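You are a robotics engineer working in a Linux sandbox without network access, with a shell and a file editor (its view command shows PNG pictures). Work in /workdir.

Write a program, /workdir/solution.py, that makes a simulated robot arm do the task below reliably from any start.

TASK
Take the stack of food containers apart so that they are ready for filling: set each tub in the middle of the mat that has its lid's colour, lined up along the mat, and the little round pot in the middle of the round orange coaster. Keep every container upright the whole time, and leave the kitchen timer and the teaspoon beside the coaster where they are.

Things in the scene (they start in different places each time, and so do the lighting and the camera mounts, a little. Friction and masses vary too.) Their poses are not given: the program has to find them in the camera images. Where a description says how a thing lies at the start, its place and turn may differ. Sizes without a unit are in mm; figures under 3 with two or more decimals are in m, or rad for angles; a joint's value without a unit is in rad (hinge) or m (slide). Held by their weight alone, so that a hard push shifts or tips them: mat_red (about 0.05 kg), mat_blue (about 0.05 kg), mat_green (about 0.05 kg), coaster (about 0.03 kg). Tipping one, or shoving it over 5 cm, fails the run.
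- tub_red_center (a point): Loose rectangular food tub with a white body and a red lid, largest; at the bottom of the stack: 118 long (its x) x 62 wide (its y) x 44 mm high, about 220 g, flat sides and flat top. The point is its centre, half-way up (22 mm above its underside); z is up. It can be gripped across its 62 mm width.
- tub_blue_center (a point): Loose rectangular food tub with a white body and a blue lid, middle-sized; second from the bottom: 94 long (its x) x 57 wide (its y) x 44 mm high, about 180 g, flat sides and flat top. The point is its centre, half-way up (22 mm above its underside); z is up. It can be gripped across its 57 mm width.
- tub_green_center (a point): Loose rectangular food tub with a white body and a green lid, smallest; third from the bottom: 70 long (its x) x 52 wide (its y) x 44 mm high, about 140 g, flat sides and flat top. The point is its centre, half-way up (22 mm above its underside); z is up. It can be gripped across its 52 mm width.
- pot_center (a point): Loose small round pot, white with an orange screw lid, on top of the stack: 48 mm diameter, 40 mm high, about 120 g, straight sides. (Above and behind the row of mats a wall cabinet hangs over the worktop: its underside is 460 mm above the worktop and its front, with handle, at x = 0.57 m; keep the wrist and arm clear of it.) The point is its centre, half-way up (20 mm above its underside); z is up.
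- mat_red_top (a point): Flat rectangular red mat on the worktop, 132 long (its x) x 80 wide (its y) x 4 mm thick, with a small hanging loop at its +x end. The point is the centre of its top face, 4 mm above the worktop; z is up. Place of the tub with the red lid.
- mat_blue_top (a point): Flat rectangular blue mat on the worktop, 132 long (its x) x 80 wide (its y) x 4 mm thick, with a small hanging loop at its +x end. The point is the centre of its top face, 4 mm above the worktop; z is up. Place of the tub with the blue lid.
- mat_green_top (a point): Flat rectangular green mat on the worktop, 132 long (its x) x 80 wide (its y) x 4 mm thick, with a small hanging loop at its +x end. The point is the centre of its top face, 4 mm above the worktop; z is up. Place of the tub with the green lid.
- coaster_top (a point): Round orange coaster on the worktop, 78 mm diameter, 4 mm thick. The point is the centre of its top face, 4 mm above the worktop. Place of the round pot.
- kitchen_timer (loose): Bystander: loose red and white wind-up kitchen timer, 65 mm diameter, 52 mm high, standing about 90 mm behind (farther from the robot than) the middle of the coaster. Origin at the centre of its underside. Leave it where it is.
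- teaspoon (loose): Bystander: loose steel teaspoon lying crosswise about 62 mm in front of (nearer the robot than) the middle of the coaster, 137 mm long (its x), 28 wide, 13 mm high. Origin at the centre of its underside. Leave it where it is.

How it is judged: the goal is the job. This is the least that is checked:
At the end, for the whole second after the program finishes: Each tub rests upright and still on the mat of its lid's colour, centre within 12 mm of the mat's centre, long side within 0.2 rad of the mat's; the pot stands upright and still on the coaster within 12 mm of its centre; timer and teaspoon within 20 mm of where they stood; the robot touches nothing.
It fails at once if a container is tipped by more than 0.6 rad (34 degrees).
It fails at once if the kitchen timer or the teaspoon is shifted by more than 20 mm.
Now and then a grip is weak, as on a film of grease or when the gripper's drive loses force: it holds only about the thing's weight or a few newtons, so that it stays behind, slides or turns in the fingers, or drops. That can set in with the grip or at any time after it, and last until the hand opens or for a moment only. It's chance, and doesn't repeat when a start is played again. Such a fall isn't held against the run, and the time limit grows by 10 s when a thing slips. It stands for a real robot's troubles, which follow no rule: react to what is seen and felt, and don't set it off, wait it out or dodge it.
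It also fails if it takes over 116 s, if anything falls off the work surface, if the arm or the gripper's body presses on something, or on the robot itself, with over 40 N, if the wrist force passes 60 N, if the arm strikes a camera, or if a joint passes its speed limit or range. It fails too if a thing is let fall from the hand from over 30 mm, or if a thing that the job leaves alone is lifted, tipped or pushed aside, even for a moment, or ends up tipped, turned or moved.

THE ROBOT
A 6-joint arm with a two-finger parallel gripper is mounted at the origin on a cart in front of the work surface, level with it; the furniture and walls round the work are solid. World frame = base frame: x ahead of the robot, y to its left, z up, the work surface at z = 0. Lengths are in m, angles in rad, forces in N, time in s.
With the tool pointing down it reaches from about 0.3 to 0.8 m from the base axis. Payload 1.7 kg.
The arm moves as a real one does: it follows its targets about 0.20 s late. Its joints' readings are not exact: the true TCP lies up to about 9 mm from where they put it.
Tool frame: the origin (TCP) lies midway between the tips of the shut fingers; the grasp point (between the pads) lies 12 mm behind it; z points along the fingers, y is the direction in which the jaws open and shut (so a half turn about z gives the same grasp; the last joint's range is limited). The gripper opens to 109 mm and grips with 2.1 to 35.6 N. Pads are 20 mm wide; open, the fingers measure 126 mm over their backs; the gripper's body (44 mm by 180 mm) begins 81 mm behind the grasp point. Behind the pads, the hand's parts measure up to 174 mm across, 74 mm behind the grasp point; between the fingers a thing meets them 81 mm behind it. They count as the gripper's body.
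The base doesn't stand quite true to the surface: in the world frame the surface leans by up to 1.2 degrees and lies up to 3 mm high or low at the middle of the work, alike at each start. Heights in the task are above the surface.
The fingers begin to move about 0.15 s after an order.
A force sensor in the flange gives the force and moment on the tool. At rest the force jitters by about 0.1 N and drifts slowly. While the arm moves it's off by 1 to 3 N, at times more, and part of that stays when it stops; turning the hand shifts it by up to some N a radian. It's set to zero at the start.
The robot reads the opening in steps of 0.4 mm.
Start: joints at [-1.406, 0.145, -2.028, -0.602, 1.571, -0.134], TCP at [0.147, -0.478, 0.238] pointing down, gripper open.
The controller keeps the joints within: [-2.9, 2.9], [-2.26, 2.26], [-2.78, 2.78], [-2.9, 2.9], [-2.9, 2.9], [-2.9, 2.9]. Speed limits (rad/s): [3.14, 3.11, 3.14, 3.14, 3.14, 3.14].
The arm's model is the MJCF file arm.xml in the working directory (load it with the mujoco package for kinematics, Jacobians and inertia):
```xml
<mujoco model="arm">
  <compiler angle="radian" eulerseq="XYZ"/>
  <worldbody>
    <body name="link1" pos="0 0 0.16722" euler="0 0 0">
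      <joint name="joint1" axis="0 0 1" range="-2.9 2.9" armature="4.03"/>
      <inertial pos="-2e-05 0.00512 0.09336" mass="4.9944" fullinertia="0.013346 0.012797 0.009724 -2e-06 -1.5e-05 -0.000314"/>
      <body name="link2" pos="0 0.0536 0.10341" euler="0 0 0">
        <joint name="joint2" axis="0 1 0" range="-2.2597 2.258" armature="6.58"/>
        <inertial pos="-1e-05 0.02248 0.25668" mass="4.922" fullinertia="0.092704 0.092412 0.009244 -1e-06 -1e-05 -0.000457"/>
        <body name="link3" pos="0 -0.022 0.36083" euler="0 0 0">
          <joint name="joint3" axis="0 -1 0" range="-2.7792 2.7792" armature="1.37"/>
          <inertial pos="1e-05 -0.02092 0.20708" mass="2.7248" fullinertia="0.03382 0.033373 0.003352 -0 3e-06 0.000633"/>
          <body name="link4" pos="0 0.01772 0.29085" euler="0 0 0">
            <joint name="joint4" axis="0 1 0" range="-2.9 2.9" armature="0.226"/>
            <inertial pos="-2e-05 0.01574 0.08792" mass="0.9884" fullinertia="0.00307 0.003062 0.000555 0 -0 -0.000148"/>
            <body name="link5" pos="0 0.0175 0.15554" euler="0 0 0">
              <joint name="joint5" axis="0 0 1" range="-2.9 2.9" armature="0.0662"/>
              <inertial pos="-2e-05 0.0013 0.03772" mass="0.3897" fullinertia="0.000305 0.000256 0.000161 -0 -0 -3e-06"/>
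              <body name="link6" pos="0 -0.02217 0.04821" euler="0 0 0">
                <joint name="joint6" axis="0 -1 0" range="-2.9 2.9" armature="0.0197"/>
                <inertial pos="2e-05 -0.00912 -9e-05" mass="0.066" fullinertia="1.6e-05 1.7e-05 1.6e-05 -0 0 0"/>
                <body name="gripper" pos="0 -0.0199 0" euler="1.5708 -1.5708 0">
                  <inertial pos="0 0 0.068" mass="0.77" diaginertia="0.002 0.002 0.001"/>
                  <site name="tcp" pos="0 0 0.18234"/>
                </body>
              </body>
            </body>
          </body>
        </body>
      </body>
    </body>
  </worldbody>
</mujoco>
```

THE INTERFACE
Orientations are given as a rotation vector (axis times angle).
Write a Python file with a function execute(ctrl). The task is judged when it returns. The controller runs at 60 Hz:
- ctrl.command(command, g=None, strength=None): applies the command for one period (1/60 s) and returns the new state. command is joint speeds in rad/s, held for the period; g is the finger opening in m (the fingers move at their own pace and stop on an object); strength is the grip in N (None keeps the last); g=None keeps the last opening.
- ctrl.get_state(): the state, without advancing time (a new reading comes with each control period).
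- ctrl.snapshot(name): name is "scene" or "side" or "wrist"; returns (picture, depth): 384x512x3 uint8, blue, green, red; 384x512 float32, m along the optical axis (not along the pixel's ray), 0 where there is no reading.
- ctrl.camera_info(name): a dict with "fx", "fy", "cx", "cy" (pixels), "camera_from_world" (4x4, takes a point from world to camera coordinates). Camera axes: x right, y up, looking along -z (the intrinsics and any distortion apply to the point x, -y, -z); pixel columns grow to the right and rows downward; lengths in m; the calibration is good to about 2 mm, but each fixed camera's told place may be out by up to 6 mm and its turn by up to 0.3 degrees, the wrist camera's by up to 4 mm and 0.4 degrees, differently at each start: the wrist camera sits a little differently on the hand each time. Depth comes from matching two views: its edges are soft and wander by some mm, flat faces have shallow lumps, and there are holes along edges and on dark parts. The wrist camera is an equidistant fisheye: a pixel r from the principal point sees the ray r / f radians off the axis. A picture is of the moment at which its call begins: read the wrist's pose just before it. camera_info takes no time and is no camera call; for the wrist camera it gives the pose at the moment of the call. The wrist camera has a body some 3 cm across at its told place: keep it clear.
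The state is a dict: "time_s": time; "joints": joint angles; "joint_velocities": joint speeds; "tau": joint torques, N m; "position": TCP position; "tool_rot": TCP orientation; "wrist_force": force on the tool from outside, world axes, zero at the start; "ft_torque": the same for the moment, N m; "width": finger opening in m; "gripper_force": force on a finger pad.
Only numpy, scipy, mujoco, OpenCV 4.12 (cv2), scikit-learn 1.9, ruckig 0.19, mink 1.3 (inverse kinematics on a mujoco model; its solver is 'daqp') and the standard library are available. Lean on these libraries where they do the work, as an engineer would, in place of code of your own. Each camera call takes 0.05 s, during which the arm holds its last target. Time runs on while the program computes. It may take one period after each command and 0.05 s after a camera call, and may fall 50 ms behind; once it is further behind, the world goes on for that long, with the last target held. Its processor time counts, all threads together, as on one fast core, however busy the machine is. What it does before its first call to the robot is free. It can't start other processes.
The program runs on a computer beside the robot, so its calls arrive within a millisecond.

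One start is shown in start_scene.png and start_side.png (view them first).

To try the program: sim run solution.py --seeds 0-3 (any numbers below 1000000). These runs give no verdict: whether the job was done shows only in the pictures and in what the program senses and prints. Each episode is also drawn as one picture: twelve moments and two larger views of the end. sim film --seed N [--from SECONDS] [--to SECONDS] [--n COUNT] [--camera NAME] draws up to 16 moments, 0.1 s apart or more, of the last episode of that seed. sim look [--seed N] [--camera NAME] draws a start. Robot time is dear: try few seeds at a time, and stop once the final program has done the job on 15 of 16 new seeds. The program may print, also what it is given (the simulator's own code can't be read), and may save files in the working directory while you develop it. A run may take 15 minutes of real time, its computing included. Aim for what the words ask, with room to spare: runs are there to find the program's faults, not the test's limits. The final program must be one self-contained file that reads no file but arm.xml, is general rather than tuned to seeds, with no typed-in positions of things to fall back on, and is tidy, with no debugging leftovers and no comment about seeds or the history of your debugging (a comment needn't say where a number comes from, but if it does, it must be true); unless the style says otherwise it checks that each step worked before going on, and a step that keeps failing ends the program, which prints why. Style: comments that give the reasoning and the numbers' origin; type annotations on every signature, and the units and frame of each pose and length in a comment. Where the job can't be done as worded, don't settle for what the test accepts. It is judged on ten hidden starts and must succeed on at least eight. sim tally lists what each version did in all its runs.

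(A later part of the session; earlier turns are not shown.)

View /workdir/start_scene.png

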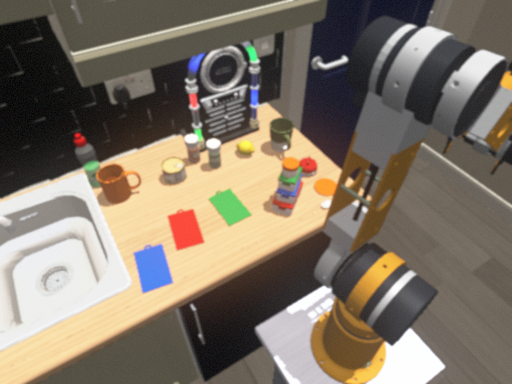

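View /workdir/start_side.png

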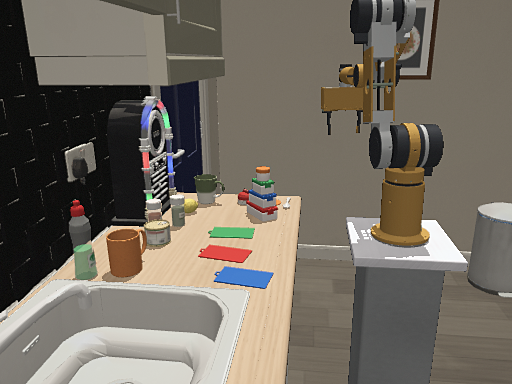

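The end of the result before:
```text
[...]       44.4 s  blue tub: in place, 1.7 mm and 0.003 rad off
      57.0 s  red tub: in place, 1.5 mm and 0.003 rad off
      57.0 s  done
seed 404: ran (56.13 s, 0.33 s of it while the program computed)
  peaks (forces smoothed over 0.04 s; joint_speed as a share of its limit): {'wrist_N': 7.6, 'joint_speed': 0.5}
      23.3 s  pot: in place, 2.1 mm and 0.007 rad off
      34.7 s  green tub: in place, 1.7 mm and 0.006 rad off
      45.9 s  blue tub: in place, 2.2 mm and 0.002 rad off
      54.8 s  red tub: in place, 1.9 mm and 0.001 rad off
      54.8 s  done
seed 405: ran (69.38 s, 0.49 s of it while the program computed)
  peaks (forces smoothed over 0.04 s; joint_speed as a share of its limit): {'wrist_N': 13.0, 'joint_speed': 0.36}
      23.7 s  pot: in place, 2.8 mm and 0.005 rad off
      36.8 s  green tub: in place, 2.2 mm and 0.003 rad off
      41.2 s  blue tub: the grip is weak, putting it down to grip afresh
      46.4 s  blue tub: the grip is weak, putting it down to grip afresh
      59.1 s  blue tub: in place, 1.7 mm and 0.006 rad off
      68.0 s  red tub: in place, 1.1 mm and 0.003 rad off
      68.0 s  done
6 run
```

```bash
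cd /workdir; sim run solution.py --seeds 406-410 | grep -v -e drawn -e printed
```

```text
seed 406: ran (72.26 s, 0.34 s of it while the program computed)
  peaks (forces smoothed over 0.04 s; joint_speed as a share of its limit): {'wrist_N': 10.34, 'joint_speed': 0.41}
      21.4 s  pot: in place, 1.7 mm and 0.003 rad off
      33.0 s  green tub: in place, 1.3 mm and 0.003 rad off
      37.0 s  blue tub: the grip is weak, putting it down to grip afresh
      37.2 s  blue tub: it fell from the hand
      54.7 s  blue tub: in place, 1.4 mm and 0.002 rad off
      55.8 s  pot: in place, 1.5 mm and 0.004 rad off
      57.2 s  green tub: in place, 1.3 mm and 0.005 rad off
      70.9 s  red tub: in place, 1.1 mm and 0.003 rad off
      70.9 s  done
seed 407: ran (58.8 s, 0.47 s of it while the program computed)
  peaks (forces smoothed over 0.04 s; joint_speed as a share of its limit): {'wrist_N': 9.76, 'joint_speed': 0.59}
      21.8 s  pot: in place, 2.3 mm and 0.004 rad off
      34.1 s  green tub: in place, 1.7 mm and 0.005 rad off
      46.4 s  blue tub: in place, 1.3 mm and 0.004 rad off
      57.5 s  red tub: in place, 1.4 mm and 0.002 rad off
      57.5 s  done
seed 408: ran (60.38 s, 0.23 s of it while the program computed)
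  peaks (forces smoothed over 0.04 s; joint_speed as a share of its limit): {'wrist_N': 8.37, 'joint_speed': 0.76}
      24.0 s  pot: in place, 2.0 mm and 0.004 rad off
      36.7 s  green tub: in place, 2.2 mm and 0.005 rad off
      48.1 s  blue tub: in place, 1.2 mm and 0.001 rad off
      59.0 s  red tub: in place, 1.8 mm and 0.002 rad off
      59.0 s  done
seed 409: ran (56.64 s, 0.24 s of it while the program computed)
  peaks (forces smoothed over 0.04 s; joint_speed as a share of its limit): {'wrist_N': 8.79, 'joint_speed': 0.46}
      23.2 s  pot: in place, 2.1 mm and 0.003 rad off
      34.8 s  green tub: in place, 1.5 mm and 0.004 rad off
      46.2 s  blue tub: in place, 1.9 mm and 0.004 rad off
      55.3 s  red tub: in place, 1.3 mm and 0.002 rad off
      55.3 s  done
seed 410: ran (56.69 s, 0.36 s of it while the program computed)
  peaks (forces smoothed over 0.04 s; joint_speed as a share of its limit): {'wrist_N': 10.27, 'joint_speed': 0.47}
      21.1 s  pot: in place, 2.2 mm and 0.003 rad off
      33.6 s  green tub: in place, 1.6 mm and 0.017 rad off
      46.0 s  blue tub: in place, 1.8 mm and 0.003 rad off
      55.3 s  red tub: in place, 2.4 mm and 0.001 rad off
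      55.3 s  done
5 run
```

```bash
cd /workdir; sim run solution.py --seeds 411-415 | grep -v -e drawn -e printed; sim film --seed 406 --from 36.3 --to 39 --n 12 --camera wrist; cp $(ls -t pics/part_*406.png | head -1) pics/t.png; cp pics/film_*_406.png pics/m.png
```

View /workdir/pics/m.png

View /workdir/pics/t.png

```text
seed 411: ran (59.97 s, 0.45 s of it while the program computed)
  peaks (forces smoothed over 0.04 s; joint_speed as a share of its limit): {'wrist_N': 9.18, 'joint_speed': 0.57}
      23.0 s  pot: in place, 2.0 mm and 0.003 rad off
      37.1 s  green tub: in place, 1.8 mm and 0.001 rad off
      49.5 s  blue tub: in place, 0.8 mm and 0.007 rad off
      58.6 s  red tub: in place, 0.8 mm and 0.001 rad off
      58.6 s  done
seed 412: ran (59.67 s, 0.42 s of it while the program computed)
  peaks (forces smoothed over 0.04 s; joint_speed as a share of its limit): {'wrist_N': 9.59, 'joint_speed': 0.41}
      21.4 s  pot: in place, 2.6 mm and 0.004 rad off
      33.5 s  green tub: in place, 1.4 mm and 0.005 rad off
      46.1 s  blue tub: in place, 1.2 mm and 0.012 rad off
      58.2 s  red tub: in place, 1.2 mm and 0.003 rad off
      58.2 s  done
seed 413: ran (58.99 s, 0.49 s of it while the program computed)
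  peaks (forces smoothed over 0.04 s; joint_speed as a share of its limit): {'wrist_N': 8.4, 'joint_speed': 0.59}
      23.0 s  pot: in place, 1.5 mm and 0.003 rad off
      34.0 s  green tub: in place, 1.3 mm and 0.004 rad off
      45.9 s  blue tub: in place, 1.4 mm and 0.002 rad off
      57.6 s  red tub: in place, 1.2 mm and 0.006 rad off
      57.6 s  done
seed 414: ran (62.68 s, 0.64 s of it while the program computed)
  peaks (forces smoothed over 0.04 s; joint_speed as a share of its limit): {'wrist_N': 8.93, 'joint_speed': 0.67}
      22.7 s  pot: in place, 2.3 mm and 0.006 rad off
      34.5 s  green tub: in place, 1.8 mm and 0.006 rad off
      45.8 s  blue tub: in place, 1.4 mm and 0.005 rad off
      50.2 s  red tub: the grip is weak, putting it down to grip afresh
      61.3 s  red tub: in place, 1.3 mm and 0.003 rad off
      61.3 s  done
seed 415: ran (76.11 s, 0.38 s of it while the program computed)
  peaks (forces smoothed over 0.04 s; joint_speed as a share of its limit): {'wrist_N': 8.36, 'joint_speed': 0.51}
      23.4 s  pot: in place, 1.5 mm and 0.004 rad off
      34.9 s  green tub: in place, 1.8 mm and 0.008 rad off
      39.1 s  blue tub: the grip is weak, putting it down to grip afresh
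      39.3 s  blue tub: it fell from the hand
      46.9 s  blue tub: the grip is weak, putting it down to grip afresh
      60.6 s  blue tub: in place, 1.4 mm and 0.008 rad off
      61.7 s  pot: in place, 1.6 mm and 0.004 rad off
      63.7 s  green tub: in place, 1.7 mm and 0.016 rad off
      74.8 s  red tub: in place, 1.4 mm and 0.006 rad off
      74.8 s  done
5 run
picture: /workdir/pics/part_3_406.png
```

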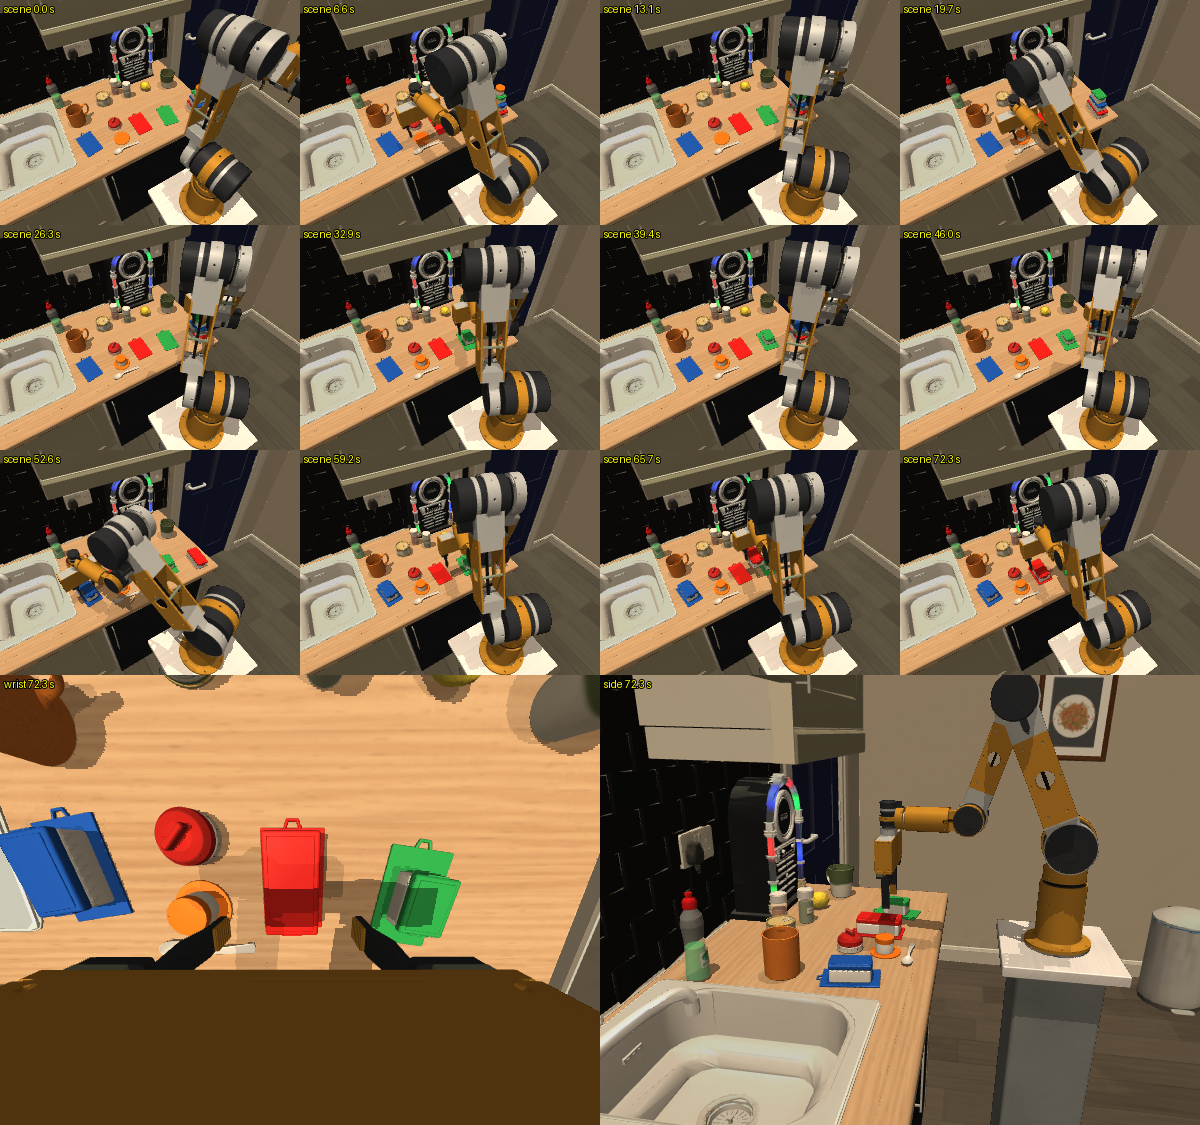

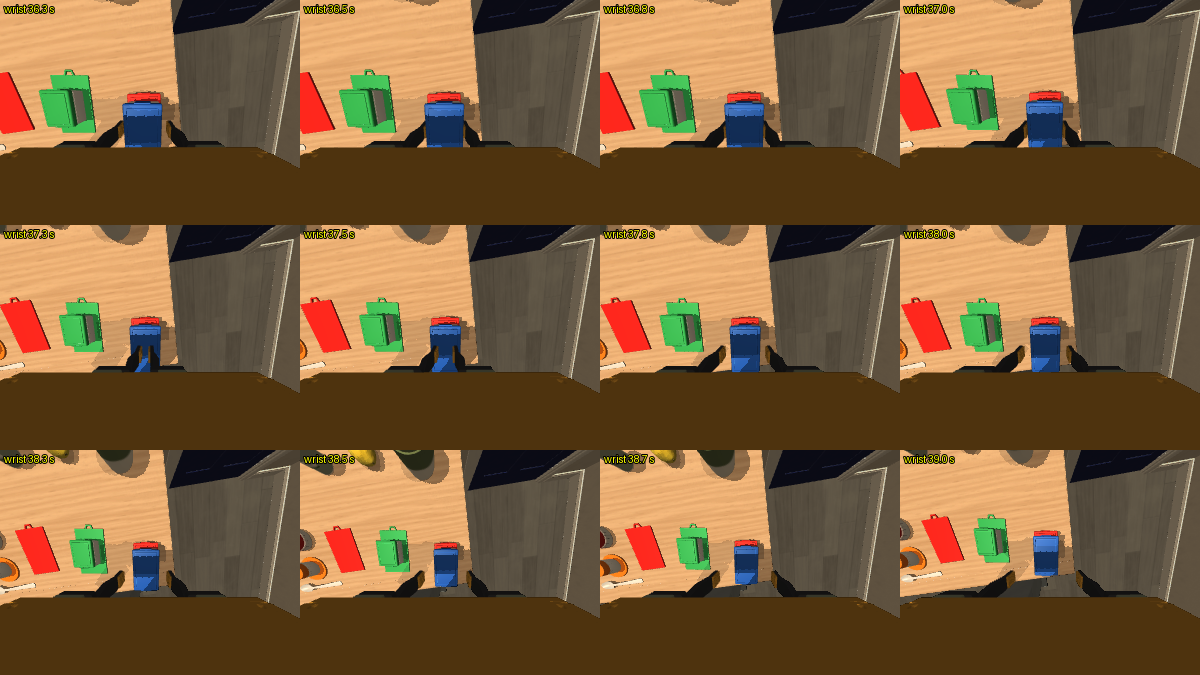

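```bash
cd /workdir; python - <<'E'
import cv2,glob,numpy as np
t=[];e=[]
for s in range(400,416):
    im=cv2.imread(glob.glob(f'pics/film_*_{s}.png')[0])
    f=lambda a:cv2.resize(a[80:180,55:215],(320,200),interpolation=cv2.INTER_CUBIC)
    t.append(np.hstack([f(im[:225,:300]),f(im[450:675,900:])]))
    a=cv2.resize(im[860:1040,690:990],(480,288),interpolation=cv2.INTER_CUBIC);cv2.putText(a,str(s),(5,22),0,.8,(255,255,255),2);e.append(a)
cv2.imwrite('pics/m.png',np.vstack([np.hstack(e[i:i+4]) for i in range(0,16,4)]))
t+=[t[0]*0]*2
cv2.imwrite('pics/t.png',np.vstack([np.hstack(t[i:i+3]) for i in range(0,18,3)]))
E
sim film --seed 415 --from 38.4 --to 40 --n 8 --camera wrist; cp $(ls -t pics/part_*415.png | head -1) pics/u.png; sim tally; python -m pyflakes solution.py 2>&1 | head; grep -n -i -e seed -e debug solution.py; wc -l solution.py
```

View /workdir/pics/m.png

View /workdir/pics/t.png

View /workdir/pics/u.png

```text
picture: /workdir/pics/part_4_415.png
versions 1-1: 1 runs
version 2, dev/probe1.py: 3 runs, on seeds 1-3; peak wrist force 1 N, highest fall 0 mm, largest shift of a thing to be left alone 0 mm
version 3, dev/rec.py: 2 runs, on seeds 1-2; peak wrist force 17 N, highest fall 6 mm, largest shift of a thing to be left alone 0 mm
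version 4, dev/rec.py: 4 runs, on seeds 14-17; peak wrist force 15 N, highest fall 0 mm, largest shift of a thing to be left alone 0 mm
version 5, dev/rec.py: 3 runs, on seeds 24-26; peak wrist force 16 N, highest fall 0 mm, largest shift of a thing to be left alone 0 mm
version 6, dev/inj.py: 3 runs, on seeds 3,5; peak wrist force 11 N, highest fall 98 mm, largest shift of a thing to be left alone 1 mm
version 7, solution.py: 4 runs, on seeds 100-103; peak wrist force 9 N, highest fall 0 mm, largest shift of a thing to be left alone 0 mm
version 8, dev/rec.py: 1 runs, on seeds 102; peak wrist force 3 N, highest fall 0 mm, largest shift of a thing to be left alone 0 mm
version 9, solution.py: 6 runs, on seeds 102,200-204; peak wrist force 12 N, highest fall 0 mm, largest shift of a thing to be left alone 0 mm
version 10, dev/rec.py: 1 runs, on seeds 204; peak wrist force 8 N, highest fall 0 mm, largest shift of a thing to be left alone 0 mm
version 11, solution.py: 6 runs, on seeds 300-305; peak wrist force 11 N, highest fall 0 mm, largest shift of a thing to be left alone 0 mm
version 12, dev/rec.py: 1 runs, on seeds 305; peak wrist force 10 N, highest fall 0 mm, largest shift of a thing to be left alone 0 mm
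version 13, solution.py as it stands: 17 runs, on seeds 304,400-415; peak wrist force 13 N, highest fall 0 mm, largest shift of a thing to be left alone 0 mm
277:        seeds = cv2.morphologyEx((colour & level & self.solid).astype(np.uint8), cv2.MORPH_OPEN,
279:        _, labels, stats, _ = cv2.connectedComponentsWithStats(seeds)
285:    def _fit_face(self, shape: Shape, colour: Array, masked: Array, seed: Array) -> tuple[Array, float] | None:
286:        """Fit the known outline to the patch around seed: depth gives its plane, colour its sharper edges."""
288:            plane = fit_plane(self.points[seed])
292:        if lean(plane) > 0.8 or np.mean(np.abs(above[seed]) < 0.003) < 0.5:
296:        counts = np.bincount(labels[seed])
334:        points = into(face, self.points[seed])
840 solution.py
```

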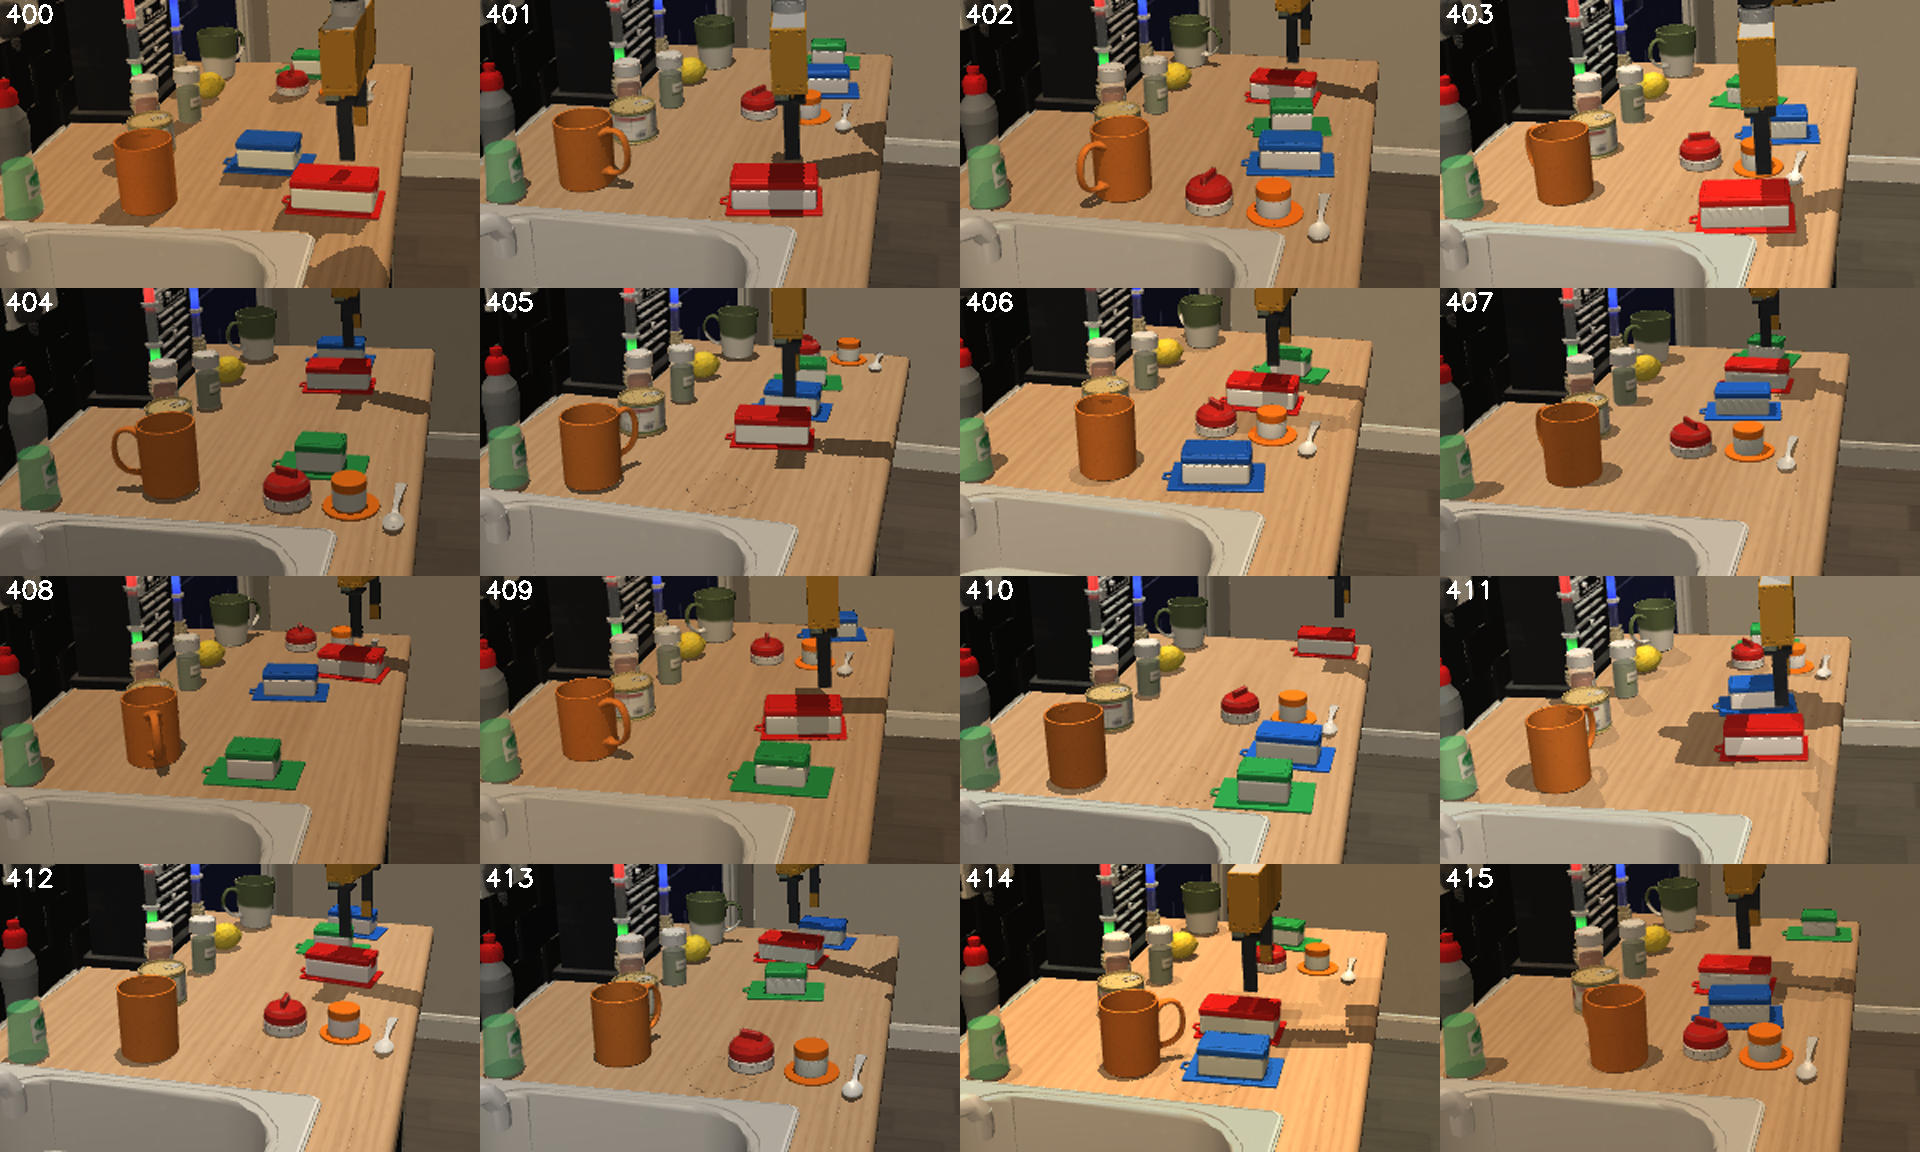

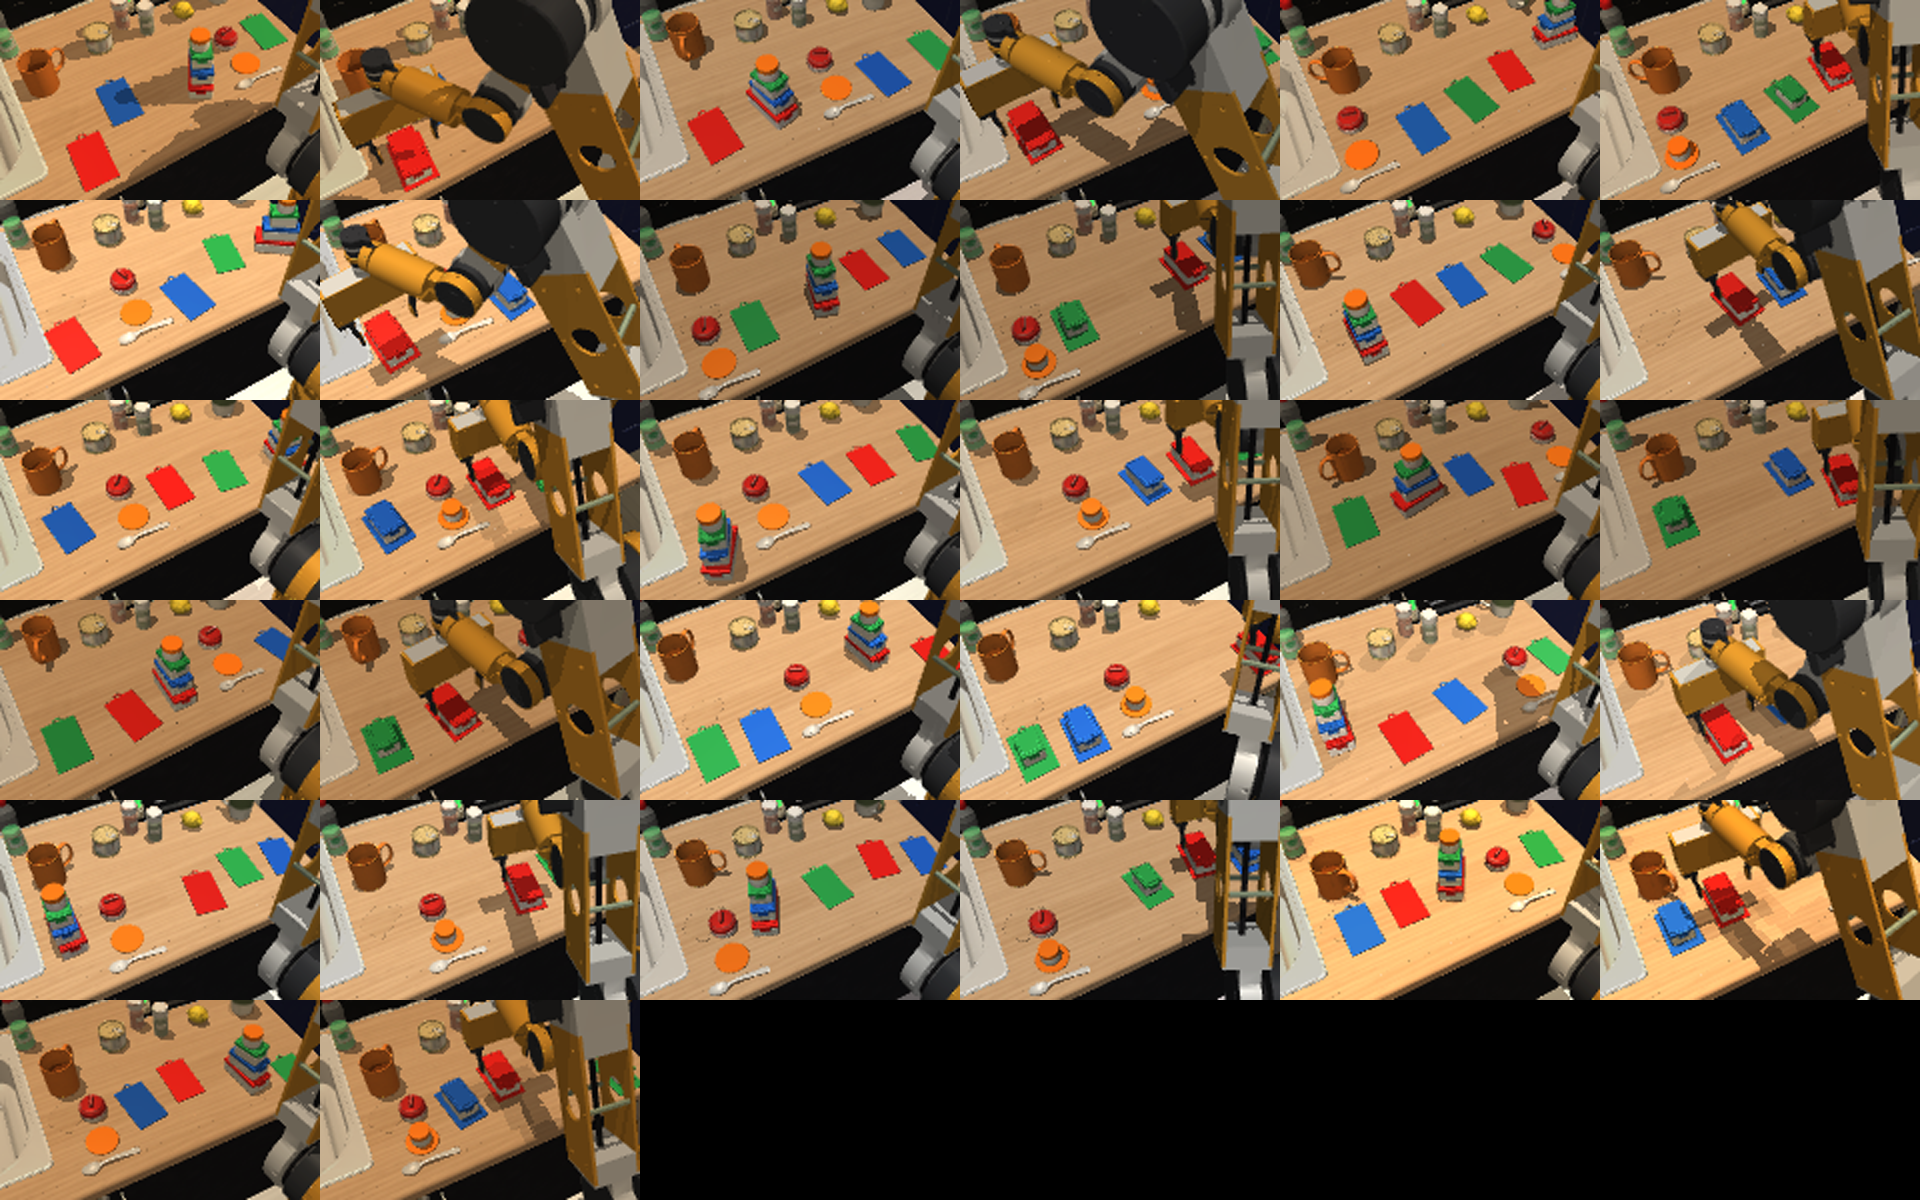

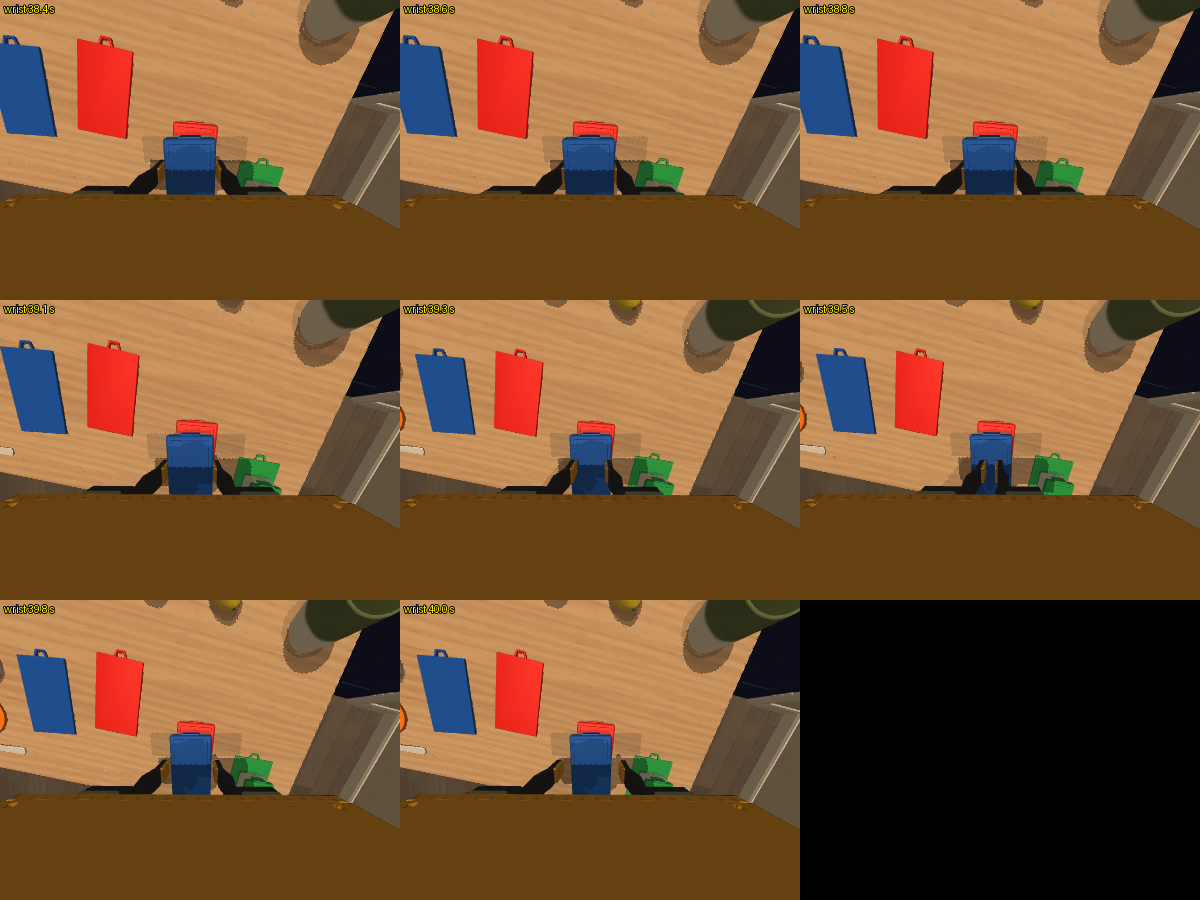

